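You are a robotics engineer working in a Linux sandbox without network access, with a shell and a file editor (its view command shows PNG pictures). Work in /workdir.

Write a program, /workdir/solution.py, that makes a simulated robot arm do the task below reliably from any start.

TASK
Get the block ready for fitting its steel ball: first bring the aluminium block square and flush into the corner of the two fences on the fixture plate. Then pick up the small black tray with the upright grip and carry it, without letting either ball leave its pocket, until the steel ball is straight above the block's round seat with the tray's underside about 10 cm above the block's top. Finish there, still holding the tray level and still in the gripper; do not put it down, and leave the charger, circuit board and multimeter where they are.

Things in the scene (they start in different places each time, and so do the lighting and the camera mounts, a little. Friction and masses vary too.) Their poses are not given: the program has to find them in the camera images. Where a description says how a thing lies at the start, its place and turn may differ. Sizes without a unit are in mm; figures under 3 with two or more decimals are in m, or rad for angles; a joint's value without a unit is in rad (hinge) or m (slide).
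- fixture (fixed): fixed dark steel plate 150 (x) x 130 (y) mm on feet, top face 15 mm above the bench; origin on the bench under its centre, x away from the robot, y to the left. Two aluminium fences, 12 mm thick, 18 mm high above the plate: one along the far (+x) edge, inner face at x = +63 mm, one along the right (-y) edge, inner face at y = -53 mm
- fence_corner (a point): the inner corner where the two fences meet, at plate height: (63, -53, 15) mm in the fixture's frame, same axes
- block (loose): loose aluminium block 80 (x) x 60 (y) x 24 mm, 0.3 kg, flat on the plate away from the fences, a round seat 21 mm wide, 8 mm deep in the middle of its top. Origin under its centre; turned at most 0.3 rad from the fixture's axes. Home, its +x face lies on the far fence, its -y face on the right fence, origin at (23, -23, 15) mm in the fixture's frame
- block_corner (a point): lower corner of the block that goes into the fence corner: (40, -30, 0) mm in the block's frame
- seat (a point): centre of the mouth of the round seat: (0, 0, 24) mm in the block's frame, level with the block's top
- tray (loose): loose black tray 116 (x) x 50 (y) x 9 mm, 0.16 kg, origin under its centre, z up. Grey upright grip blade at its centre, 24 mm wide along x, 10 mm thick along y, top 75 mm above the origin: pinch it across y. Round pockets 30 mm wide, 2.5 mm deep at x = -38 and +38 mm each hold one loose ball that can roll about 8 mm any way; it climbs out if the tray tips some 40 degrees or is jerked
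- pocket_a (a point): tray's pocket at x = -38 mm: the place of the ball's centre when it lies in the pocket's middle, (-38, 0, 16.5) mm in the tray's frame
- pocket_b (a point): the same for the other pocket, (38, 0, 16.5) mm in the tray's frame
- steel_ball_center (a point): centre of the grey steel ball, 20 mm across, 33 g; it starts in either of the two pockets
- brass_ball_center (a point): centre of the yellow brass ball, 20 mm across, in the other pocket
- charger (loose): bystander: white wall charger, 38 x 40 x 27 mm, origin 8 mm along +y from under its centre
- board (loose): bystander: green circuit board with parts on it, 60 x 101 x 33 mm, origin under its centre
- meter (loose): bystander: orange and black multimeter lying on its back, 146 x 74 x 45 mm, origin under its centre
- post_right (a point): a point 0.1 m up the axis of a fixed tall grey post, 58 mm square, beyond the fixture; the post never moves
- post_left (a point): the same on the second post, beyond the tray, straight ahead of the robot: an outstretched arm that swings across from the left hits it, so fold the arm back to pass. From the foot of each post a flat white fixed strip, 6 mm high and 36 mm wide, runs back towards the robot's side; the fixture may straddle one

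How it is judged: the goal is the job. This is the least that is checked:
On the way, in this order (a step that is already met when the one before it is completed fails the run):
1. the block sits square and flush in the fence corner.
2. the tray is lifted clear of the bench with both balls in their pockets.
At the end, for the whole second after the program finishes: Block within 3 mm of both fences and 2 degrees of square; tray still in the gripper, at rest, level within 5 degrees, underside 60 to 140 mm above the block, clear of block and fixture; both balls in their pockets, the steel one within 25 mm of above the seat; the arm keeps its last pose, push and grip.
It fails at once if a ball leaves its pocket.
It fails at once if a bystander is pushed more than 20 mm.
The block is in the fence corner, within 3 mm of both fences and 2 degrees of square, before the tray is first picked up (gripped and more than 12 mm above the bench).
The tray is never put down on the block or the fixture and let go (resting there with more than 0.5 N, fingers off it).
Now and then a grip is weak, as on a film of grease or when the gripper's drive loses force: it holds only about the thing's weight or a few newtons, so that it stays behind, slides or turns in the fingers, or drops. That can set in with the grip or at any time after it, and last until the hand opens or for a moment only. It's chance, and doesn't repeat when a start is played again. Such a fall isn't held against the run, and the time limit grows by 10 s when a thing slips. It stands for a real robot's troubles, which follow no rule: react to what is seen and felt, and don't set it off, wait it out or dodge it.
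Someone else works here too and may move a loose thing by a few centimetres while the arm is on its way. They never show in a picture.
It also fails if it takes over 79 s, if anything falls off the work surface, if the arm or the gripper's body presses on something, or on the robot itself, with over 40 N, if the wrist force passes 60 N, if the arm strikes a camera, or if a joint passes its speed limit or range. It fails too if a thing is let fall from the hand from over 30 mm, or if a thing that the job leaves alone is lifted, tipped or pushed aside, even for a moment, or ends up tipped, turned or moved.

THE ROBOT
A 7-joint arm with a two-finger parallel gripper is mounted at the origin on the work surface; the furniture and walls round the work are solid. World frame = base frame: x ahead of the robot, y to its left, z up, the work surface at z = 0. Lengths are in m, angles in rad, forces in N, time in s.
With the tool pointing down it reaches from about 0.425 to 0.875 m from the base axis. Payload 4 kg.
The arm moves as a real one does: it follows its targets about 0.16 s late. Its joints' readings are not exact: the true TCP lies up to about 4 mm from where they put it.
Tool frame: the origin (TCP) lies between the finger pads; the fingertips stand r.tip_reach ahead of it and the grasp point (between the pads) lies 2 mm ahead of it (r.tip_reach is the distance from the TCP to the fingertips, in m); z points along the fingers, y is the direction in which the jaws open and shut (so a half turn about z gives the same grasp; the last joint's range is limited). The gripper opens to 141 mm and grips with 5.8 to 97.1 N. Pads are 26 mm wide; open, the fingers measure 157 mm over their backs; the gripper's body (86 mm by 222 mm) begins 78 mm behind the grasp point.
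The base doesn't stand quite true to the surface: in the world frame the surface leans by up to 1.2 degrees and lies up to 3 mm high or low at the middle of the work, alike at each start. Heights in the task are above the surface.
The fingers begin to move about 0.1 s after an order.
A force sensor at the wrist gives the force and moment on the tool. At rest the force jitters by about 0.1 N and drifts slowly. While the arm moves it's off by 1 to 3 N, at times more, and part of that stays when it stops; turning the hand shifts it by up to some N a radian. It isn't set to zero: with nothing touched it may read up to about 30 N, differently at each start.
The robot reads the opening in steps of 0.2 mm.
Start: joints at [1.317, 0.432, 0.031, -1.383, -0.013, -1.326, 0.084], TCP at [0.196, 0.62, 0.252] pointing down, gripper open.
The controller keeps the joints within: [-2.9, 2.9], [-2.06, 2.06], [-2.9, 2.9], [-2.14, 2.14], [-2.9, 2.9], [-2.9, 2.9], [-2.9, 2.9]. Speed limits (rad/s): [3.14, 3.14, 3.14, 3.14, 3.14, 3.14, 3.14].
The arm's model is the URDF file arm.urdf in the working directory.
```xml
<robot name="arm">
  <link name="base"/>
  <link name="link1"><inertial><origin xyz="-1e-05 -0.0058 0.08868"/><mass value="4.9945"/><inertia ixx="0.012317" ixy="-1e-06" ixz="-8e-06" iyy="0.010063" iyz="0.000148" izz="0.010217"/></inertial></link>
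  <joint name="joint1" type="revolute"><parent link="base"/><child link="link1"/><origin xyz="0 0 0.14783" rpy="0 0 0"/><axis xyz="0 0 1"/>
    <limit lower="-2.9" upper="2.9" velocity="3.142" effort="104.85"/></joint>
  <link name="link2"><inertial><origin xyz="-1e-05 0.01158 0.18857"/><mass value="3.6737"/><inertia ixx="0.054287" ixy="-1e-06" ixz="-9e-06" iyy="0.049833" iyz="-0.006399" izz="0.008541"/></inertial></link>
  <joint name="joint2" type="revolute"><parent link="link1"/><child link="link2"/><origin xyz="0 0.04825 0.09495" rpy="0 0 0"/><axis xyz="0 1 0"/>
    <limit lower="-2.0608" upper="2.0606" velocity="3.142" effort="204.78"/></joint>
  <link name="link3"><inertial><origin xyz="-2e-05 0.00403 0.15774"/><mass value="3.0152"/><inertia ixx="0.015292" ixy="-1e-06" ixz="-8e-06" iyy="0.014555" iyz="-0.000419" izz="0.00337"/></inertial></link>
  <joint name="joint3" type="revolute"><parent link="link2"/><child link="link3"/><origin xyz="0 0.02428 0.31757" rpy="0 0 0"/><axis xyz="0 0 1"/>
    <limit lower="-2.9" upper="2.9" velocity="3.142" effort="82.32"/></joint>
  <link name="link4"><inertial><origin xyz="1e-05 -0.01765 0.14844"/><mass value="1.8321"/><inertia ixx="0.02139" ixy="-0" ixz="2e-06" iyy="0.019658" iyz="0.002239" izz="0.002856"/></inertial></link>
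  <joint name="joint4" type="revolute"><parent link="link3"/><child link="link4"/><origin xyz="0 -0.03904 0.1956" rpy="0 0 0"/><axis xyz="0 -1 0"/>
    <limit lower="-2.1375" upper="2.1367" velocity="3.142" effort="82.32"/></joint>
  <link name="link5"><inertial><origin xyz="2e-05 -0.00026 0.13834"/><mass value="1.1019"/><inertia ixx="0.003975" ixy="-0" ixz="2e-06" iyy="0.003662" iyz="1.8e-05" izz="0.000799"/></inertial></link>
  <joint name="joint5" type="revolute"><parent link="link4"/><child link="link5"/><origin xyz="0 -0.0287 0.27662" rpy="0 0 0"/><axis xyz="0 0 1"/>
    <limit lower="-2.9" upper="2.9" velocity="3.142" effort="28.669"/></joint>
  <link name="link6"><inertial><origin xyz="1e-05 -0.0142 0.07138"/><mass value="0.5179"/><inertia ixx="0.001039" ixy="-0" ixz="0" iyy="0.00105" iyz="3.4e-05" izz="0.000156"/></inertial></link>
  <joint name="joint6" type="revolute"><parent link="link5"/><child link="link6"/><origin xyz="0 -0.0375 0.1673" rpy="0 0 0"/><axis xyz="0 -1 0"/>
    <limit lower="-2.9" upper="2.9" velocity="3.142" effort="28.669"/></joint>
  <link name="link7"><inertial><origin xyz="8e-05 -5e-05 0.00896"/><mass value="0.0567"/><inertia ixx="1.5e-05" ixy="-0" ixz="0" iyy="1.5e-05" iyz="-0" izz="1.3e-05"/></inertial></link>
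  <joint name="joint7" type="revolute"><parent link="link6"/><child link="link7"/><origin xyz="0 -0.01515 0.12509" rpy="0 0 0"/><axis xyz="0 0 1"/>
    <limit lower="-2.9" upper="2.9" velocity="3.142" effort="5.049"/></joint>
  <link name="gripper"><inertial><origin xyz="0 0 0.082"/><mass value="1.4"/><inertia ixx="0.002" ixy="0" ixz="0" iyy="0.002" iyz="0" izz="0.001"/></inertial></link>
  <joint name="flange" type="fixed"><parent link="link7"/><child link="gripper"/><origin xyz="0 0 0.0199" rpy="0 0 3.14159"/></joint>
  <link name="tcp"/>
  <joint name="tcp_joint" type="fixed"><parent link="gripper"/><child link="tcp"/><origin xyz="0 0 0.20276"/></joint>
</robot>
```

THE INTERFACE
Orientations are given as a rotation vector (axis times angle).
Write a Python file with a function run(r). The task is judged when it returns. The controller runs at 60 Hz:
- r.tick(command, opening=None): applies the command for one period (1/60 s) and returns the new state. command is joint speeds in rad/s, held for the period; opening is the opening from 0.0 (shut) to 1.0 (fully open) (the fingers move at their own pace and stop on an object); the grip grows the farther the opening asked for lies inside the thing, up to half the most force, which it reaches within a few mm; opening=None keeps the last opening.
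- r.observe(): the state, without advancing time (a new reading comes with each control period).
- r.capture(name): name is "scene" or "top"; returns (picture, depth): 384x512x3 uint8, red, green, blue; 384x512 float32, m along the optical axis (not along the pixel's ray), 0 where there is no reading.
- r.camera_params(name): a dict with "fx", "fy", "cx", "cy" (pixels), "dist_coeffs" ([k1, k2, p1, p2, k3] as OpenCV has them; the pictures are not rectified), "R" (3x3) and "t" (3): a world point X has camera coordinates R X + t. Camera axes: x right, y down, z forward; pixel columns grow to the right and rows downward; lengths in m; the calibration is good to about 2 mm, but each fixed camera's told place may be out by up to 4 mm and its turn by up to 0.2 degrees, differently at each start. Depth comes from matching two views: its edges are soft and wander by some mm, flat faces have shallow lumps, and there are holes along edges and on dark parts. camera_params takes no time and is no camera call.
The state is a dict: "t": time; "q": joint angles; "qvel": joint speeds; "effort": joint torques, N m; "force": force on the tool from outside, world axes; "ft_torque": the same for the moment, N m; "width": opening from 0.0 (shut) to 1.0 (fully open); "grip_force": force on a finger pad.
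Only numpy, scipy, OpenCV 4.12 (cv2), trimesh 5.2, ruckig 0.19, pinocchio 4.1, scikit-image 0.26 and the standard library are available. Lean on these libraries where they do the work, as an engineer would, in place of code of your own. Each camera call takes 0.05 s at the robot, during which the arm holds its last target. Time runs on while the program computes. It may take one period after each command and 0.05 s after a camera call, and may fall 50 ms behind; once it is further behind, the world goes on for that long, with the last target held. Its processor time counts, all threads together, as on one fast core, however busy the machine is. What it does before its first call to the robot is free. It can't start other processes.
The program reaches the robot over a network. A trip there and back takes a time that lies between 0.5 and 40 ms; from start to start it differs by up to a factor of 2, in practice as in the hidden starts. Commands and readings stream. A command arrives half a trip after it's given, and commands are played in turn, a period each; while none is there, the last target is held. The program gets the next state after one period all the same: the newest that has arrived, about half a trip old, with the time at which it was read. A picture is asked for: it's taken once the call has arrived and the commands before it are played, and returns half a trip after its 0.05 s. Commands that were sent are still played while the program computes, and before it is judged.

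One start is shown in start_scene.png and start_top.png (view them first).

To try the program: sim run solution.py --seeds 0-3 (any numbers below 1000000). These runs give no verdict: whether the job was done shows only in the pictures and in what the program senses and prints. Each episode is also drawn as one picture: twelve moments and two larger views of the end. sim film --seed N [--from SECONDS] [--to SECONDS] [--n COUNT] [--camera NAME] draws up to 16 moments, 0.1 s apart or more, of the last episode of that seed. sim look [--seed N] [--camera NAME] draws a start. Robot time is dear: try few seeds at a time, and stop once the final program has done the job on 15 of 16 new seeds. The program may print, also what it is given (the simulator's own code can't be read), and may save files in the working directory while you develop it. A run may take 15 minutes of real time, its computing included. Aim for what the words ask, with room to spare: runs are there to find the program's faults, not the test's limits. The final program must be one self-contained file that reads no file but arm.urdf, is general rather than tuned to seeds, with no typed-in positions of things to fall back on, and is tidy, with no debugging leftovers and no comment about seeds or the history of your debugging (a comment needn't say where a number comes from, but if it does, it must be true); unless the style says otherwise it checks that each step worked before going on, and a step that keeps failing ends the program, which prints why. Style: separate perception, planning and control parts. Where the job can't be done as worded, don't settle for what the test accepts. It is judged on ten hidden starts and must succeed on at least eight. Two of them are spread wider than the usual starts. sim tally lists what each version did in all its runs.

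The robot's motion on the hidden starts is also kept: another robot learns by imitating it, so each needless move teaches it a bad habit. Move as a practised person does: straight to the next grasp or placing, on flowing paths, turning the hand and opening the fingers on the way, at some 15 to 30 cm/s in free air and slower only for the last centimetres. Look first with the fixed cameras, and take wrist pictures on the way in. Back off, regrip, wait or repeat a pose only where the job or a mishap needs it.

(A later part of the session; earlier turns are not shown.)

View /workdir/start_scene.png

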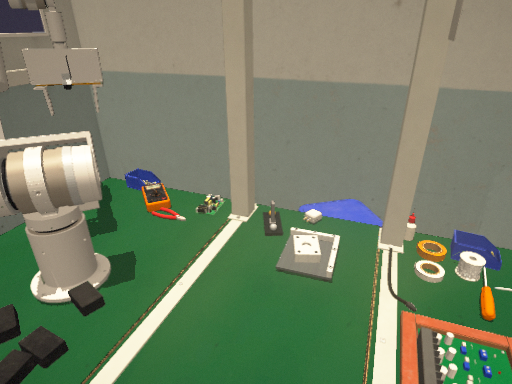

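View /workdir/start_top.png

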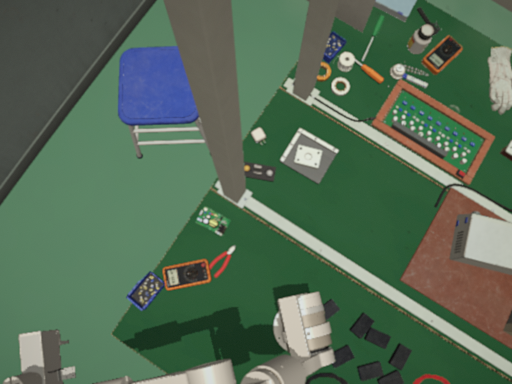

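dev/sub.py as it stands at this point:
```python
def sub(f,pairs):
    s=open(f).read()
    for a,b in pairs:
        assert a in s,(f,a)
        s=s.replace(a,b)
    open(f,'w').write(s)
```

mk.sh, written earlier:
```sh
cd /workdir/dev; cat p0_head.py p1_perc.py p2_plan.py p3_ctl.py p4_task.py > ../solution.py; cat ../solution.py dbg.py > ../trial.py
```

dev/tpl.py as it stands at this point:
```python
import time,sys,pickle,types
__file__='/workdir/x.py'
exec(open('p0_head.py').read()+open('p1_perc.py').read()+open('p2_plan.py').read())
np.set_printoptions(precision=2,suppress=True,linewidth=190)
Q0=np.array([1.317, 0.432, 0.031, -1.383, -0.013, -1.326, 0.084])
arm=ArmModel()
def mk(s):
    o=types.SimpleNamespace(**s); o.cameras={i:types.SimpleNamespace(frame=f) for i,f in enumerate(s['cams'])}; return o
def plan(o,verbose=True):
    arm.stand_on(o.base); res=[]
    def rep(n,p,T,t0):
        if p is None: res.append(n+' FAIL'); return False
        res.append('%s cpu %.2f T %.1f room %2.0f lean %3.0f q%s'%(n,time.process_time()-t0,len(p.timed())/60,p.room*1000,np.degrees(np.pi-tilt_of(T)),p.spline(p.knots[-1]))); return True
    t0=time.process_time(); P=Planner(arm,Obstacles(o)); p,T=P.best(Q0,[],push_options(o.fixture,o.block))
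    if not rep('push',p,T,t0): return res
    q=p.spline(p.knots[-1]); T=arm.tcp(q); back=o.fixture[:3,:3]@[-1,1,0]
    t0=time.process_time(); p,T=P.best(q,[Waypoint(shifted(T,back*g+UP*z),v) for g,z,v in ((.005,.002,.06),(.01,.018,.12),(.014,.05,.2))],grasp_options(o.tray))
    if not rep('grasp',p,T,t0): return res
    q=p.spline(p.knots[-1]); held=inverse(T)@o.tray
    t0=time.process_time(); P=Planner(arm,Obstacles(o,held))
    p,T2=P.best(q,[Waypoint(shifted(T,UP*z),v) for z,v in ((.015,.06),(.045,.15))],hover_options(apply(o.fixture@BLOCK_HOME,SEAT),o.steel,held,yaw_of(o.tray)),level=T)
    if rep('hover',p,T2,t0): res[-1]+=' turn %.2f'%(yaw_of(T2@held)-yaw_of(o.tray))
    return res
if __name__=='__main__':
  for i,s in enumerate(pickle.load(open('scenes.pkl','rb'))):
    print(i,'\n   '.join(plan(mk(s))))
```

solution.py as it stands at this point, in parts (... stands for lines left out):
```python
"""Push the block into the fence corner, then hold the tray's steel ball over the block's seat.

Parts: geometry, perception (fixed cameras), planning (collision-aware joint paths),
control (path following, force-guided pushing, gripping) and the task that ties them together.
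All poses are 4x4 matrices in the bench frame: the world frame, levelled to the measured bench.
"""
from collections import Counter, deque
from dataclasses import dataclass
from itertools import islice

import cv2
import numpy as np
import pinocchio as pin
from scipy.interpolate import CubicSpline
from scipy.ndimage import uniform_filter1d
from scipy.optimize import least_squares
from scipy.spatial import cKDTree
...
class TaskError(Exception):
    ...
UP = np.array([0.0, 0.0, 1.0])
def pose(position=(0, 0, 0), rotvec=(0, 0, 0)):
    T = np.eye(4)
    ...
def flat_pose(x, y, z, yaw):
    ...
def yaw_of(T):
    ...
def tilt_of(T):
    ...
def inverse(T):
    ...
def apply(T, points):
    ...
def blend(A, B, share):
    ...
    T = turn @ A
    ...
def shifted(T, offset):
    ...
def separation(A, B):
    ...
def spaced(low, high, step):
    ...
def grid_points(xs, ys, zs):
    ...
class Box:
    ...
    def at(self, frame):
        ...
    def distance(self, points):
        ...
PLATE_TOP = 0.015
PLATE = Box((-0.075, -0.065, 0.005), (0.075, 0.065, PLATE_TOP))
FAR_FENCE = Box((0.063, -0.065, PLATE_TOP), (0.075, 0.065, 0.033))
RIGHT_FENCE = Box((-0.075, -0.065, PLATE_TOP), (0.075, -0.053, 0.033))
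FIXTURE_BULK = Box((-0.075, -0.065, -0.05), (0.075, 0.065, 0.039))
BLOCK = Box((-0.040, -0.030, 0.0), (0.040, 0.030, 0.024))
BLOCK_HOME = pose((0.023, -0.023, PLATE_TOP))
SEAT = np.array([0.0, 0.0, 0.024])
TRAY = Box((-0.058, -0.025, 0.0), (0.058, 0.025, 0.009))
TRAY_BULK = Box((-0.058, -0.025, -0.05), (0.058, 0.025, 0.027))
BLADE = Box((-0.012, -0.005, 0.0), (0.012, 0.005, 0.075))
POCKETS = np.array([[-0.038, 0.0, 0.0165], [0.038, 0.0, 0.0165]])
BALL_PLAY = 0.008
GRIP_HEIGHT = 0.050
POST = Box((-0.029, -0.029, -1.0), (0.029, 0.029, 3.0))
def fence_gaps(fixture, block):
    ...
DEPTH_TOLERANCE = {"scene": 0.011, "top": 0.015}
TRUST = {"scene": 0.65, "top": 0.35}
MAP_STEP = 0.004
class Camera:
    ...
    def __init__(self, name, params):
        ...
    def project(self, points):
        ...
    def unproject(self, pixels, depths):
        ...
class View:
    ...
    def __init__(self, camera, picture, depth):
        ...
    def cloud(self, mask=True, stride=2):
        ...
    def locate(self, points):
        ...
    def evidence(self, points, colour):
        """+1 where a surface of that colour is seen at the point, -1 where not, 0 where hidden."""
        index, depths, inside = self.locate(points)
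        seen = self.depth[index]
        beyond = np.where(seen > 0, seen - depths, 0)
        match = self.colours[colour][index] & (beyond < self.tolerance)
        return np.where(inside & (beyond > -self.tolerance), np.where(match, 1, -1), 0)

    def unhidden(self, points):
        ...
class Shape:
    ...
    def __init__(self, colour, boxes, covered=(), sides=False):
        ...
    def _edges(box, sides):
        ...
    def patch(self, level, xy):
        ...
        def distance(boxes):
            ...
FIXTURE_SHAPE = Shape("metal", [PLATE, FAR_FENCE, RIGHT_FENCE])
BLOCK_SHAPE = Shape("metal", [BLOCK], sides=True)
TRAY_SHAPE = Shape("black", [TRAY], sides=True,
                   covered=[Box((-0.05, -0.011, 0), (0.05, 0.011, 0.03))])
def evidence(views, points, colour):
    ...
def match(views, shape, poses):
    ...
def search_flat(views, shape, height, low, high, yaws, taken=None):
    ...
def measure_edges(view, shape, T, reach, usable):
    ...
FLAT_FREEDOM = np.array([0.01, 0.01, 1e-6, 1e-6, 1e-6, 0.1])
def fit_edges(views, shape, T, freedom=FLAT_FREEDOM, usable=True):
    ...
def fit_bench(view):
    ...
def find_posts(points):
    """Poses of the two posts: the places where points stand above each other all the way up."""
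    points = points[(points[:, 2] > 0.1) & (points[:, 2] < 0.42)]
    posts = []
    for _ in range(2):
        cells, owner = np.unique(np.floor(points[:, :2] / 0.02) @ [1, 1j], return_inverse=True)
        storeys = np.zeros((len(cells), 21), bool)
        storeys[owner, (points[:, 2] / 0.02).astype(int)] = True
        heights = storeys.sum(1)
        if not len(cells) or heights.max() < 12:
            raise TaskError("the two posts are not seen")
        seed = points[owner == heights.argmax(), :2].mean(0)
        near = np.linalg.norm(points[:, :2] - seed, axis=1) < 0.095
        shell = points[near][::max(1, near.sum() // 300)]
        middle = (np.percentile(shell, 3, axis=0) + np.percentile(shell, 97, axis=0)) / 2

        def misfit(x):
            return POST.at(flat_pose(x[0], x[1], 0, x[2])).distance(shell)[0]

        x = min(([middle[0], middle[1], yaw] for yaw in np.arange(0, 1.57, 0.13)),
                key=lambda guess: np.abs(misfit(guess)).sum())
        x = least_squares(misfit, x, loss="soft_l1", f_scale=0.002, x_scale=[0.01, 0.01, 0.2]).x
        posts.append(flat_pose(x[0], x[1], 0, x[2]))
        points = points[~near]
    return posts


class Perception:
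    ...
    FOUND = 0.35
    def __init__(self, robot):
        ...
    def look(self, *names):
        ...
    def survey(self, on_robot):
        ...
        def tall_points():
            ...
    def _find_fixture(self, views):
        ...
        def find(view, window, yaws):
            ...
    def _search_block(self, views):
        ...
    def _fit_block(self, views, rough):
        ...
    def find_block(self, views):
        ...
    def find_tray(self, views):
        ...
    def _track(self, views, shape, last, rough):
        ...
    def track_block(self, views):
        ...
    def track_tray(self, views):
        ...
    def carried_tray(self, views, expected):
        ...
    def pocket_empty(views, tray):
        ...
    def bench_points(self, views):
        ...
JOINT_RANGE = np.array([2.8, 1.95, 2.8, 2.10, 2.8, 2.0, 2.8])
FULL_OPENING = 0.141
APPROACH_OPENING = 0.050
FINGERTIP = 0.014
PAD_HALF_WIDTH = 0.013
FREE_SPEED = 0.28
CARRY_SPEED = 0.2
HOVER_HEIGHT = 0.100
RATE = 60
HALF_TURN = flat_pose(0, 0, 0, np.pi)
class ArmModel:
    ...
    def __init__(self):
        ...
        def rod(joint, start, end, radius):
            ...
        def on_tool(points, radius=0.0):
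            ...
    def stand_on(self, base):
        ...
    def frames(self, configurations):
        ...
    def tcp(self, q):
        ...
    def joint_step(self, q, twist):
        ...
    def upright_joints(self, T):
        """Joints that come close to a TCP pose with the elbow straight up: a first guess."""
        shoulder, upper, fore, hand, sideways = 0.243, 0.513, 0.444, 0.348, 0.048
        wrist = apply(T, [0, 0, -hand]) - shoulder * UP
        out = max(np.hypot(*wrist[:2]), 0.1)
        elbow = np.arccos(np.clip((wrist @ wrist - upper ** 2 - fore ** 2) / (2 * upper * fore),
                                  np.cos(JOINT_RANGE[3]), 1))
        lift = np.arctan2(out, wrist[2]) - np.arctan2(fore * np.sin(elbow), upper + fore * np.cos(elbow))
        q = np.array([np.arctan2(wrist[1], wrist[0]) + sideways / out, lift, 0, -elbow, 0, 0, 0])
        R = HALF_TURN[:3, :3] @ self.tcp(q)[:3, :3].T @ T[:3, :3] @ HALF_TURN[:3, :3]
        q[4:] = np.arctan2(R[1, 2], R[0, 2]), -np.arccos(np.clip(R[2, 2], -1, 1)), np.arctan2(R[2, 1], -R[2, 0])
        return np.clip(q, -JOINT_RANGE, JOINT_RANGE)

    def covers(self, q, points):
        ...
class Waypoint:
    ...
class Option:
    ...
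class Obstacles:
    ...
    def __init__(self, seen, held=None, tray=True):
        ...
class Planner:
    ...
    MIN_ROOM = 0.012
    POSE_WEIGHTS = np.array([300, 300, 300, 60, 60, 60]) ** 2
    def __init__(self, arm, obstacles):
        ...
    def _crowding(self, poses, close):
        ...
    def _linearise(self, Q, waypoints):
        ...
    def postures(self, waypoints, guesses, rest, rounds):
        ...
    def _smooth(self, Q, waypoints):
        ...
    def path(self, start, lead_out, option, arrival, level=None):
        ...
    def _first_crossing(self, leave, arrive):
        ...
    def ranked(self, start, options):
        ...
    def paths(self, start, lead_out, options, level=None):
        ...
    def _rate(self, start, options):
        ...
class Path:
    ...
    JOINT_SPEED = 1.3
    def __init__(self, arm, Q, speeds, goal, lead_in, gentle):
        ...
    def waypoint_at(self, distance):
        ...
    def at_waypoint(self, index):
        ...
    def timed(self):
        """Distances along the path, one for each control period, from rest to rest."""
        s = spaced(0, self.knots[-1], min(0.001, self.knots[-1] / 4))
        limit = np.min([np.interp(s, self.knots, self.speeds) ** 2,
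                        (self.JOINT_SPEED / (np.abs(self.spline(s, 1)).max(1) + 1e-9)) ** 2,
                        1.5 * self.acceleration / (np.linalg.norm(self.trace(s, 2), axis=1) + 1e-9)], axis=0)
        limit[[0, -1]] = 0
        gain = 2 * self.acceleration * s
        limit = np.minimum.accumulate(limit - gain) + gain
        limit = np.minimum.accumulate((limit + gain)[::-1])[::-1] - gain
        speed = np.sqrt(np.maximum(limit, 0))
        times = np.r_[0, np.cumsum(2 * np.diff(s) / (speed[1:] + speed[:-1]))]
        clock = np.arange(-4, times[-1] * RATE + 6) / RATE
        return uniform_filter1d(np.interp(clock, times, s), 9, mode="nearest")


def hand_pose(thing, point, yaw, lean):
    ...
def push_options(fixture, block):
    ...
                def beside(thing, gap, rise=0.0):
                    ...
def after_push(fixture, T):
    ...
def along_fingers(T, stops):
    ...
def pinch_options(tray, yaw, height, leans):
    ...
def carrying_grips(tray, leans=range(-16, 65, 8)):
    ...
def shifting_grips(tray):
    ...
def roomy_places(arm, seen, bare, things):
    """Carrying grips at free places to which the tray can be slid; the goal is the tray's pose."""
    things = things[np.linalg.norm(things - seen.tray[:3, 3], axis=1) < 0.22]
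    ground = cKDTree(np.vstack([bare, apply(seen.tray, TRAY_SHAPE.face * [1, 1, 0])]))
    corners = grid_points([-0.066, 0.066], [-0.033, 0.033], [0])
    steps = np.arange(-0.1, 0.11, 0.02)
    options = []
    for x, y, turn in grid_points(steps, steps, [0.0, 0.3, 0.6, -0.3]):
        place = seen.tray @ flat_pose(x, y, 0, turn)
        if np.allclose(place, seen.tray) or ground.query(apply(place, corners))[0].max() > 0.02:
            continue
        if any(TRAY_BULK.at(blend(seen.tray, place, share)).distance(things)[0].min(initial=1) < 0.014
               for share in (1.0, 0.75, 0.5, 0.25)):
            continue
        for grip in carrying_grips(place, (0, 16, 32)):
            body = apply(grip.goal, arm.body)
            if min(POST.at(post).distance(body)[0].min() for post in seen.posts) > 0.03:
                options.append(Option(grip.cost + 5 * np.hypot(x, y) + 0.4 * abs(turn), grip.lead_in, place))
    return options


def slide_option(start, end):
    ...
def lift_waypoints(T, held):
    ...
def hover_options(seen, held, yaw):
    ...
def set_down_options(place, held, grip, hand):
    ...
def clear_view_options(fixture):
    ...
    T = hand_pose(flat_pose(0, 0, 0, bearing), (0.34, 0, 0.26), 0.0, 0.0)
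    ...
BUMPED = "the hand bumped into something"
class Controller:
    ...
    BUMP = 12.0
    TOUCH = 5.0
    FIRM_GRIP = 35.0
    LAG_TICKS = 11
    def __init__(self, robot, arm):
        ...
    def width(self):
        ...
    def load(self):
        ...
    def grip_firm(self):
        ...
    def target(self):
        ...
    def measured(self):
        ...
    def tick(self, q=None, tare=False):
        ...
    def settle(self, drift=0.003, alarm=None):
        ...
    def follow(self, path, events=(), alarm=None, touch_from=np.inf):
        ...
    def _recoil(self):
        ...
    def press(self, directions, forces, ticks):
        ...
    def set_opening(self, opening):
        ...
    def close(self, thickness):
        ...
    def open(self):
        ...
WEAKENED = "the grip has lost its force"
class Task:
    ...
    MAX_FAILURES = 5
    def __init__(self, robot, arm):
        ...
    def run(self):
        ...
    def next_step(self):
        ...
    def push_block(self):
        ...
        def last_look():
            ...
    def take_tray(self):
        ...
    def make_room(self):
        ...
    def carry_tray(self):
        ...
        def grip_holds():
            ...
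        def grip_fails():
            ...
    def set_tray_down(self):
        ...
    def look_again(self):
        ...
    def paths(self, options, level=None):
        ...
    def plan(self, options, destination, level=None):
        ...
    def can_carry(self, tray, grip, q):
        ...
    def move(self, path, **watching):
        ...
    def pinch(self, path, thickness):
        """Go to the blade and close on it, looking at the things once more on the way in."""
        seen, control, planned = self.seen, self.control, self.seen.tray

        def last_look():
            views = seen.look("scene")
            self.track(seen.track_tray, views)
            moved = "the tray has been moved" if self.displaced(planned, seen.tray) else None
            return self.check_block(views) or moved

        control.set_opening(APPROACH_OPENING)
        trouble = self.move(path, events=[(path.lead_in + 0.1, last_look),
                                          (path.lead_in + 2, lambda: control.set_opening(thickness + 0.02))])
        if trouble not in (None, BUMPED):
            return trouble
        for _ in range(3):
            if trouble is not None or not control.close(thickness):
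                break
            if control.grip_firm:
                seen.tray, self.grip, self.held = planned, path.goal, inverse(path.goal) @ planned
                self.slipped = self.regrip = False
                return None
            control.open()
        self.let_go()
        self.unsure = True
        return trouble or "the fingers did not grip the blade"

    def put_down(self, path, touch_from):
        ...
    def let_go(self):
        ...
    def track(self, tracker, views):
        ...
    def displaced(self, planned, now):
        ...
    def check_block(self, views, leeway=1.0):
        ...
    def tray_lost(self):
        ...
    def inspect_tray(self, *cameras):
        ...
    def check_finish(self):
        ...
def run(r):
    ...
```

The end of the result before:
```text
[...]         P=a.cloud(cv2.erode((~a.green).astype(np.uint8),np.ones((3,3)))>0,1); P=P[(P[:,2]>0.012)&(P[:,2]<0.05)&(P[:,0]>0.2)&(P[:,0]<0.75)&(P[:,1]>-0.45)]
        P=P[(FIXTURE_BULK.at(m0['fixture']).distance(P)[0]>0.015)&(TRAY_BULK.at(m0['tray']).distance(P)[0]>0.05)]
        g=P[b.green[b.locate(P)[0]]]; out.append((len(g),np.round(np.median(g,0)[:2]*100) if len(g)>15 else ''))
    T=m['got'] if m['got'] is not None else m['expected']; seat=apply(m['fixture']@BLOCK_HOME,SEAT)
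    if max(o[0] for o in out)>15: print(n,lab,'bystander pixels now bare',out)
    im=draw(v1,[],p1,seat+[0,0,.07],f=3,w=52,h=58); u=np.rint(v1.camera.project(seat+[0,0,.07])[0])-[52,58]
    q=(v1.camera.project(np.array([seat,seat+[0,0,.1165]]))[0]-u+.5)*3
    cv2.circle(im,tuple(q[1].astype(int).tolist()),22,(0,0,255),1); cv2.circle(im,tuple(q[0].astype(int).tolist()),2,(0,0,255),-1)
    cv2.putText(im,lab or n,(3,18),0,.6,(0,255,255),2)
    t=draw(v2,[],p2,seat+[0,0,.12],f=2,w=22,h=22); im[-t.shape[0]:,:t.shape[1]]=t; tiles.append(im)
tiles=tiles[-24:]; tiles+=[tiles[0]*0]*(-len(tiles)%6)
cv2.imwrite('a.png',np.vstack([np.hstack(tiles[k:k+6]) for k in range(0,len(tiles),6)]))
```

```bash
cd /workdir/dev; cat > e_tidy.py <<'EOF'
from sub import sub
sub('p1_perc.py',[
("        seed = points[owner == heights.argmax(), :2].mean(0)\n        near = np.linalg.norm(points[:, :2] - seed, axis=1) < 0.095",
 "        column = points[owner == heights.argmax(), :2].mean(0)\n        near = np.linalg.norm(points[:, :2] - column, axis=1) < 0.095"),
("        match = self.colours[colour][index] & (beyond < self.tolerance)\n        return np.where(inside & (beyond > -self.tolerance), np.where(match, 1, -1), 0)",
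 "        there = self.colours[colour][index] & (beyond < self.tolerance)\n        return np.where(inside & (beyond > -self.tolerance), np.where(there, 1, -1), 0)"),
])
sub('p2_plan.py',[
("        q[4:] = np.arctan2(R[1, 2], R[0, 2]), -np.arccos(np.clip(R[2, 2], -1, 1)), np.arctan2(R[2, 1], -R[2, 0])",
 "        q[4:] = (np.arctan2(R[1, 2], R[0, 2]), -np.arccos(np.clip(R[2, 2], -1, 1)),\n                 np.arctan2(R[2, 1], -R[2, 0]))"),
("        limit = np.min([np.interp(s, self.knots, self.speeds) ** 2,\n                        (self.JOINT_SPEED / (np.abs(self.spline(s, 1)).max(1) + 1e-9)) ** 2,\n                        1.5 * self.acceleration / (np.linalg.norm(self.trace(s, 2), axis=1) + 1e-9)], axis=0)",
 "        curvature = np.linalg.norm(self.trace(s, 2), axis=1) + 1e-9\n        limit = np.min([np.interp(s, self.knots, self.speeds) ** 2,\n                        (self.JOINT_SPEED / (np.abs(self.spline(s, 1)).max(1) + 1e-9)) ** 2,\n                        1.5 * self.acceleration / curvature], axis=0)"),
("                options.append(Option(grip.cost + 5 * np.hypot(x, y) + 0.4 * abs(turn), grip.lead_in, place))",
 "                cost = grip.cost + 5 * np.hypot(x, y) + 0.4 * abs(turn)\n                options.append(Option(cost, grip.lead_in, place))"),
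])
sub('p4_task.py',[
("        trouble = self.move(path, events=[(path.lead_in + 0.1, last_look),\n                                          (path.lead_in + 2, lambda: control.set_opening(thickness + 0.02))])",
 "        events = [(path.lead_in + 0.1, last_look),\n                  (path.lead_in + 2, lambda: control.set_opening(thickness + 0.02))]\n        trouble = self.move(path, events=events)"),
])
sub('p0_head.py',[
("All poses are 4x4 matrices","Where a post leaves the hand no room at the tray, the tray is first slid to a free place nearby.\nAll poses are 4x4 matrices"),
])
EOF
python e_tidy.py; sh mk.sh; cd ..; awk 'length>108{print FILENAME": "FNR": "length}' solution.py; grep -n -i "seed" solution.py; python -m pyflakes solution.py 2>&1 | head; cd dev; OMP_NUM_THREADS=1 python t3.py 77 20 2>&1 | tail -5; cd ..; sim run --help | head -30
```

```text
15 tray [ 0.46 -0.16] 0.08 post [ 3.31 14.75] fx [ 0.48 -0.39] 0.46 -0.038 cpu 3.6  
      ['T6.0 r30 l0 len1.19', 'T2.5 r30 l8 len0.42', 'T1.1 r30 l8 len0.05', 'T2.5 r30 l0 len0.30', 'T2.4 r30 l0 len0.30'] [ 0. -4.] 0.00
16 tray [ 0.55 -0.12] 0.47 post [-1.31 13.1 ] fx [ 0.41 -0.39] 0.50 0.038 cpu 2.5  
      ['T6.2 r30 l0 len1.17', 'T2.7 r30 l16 len0.49', 'T1.2 r30 l16 len0.05', 'T2.4 r30 l0 len0.30', 'T2.7 r30 l0 len0.37'] [-2. -4.] -0.00
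fails 0 slid 3 20
usage: sim run [-h] [--seeds SEEDS] [--film] program

positional arguments:
  program

options:
  -h, --help     show this help message and exit
  --seeds SEEDS
  --film
```

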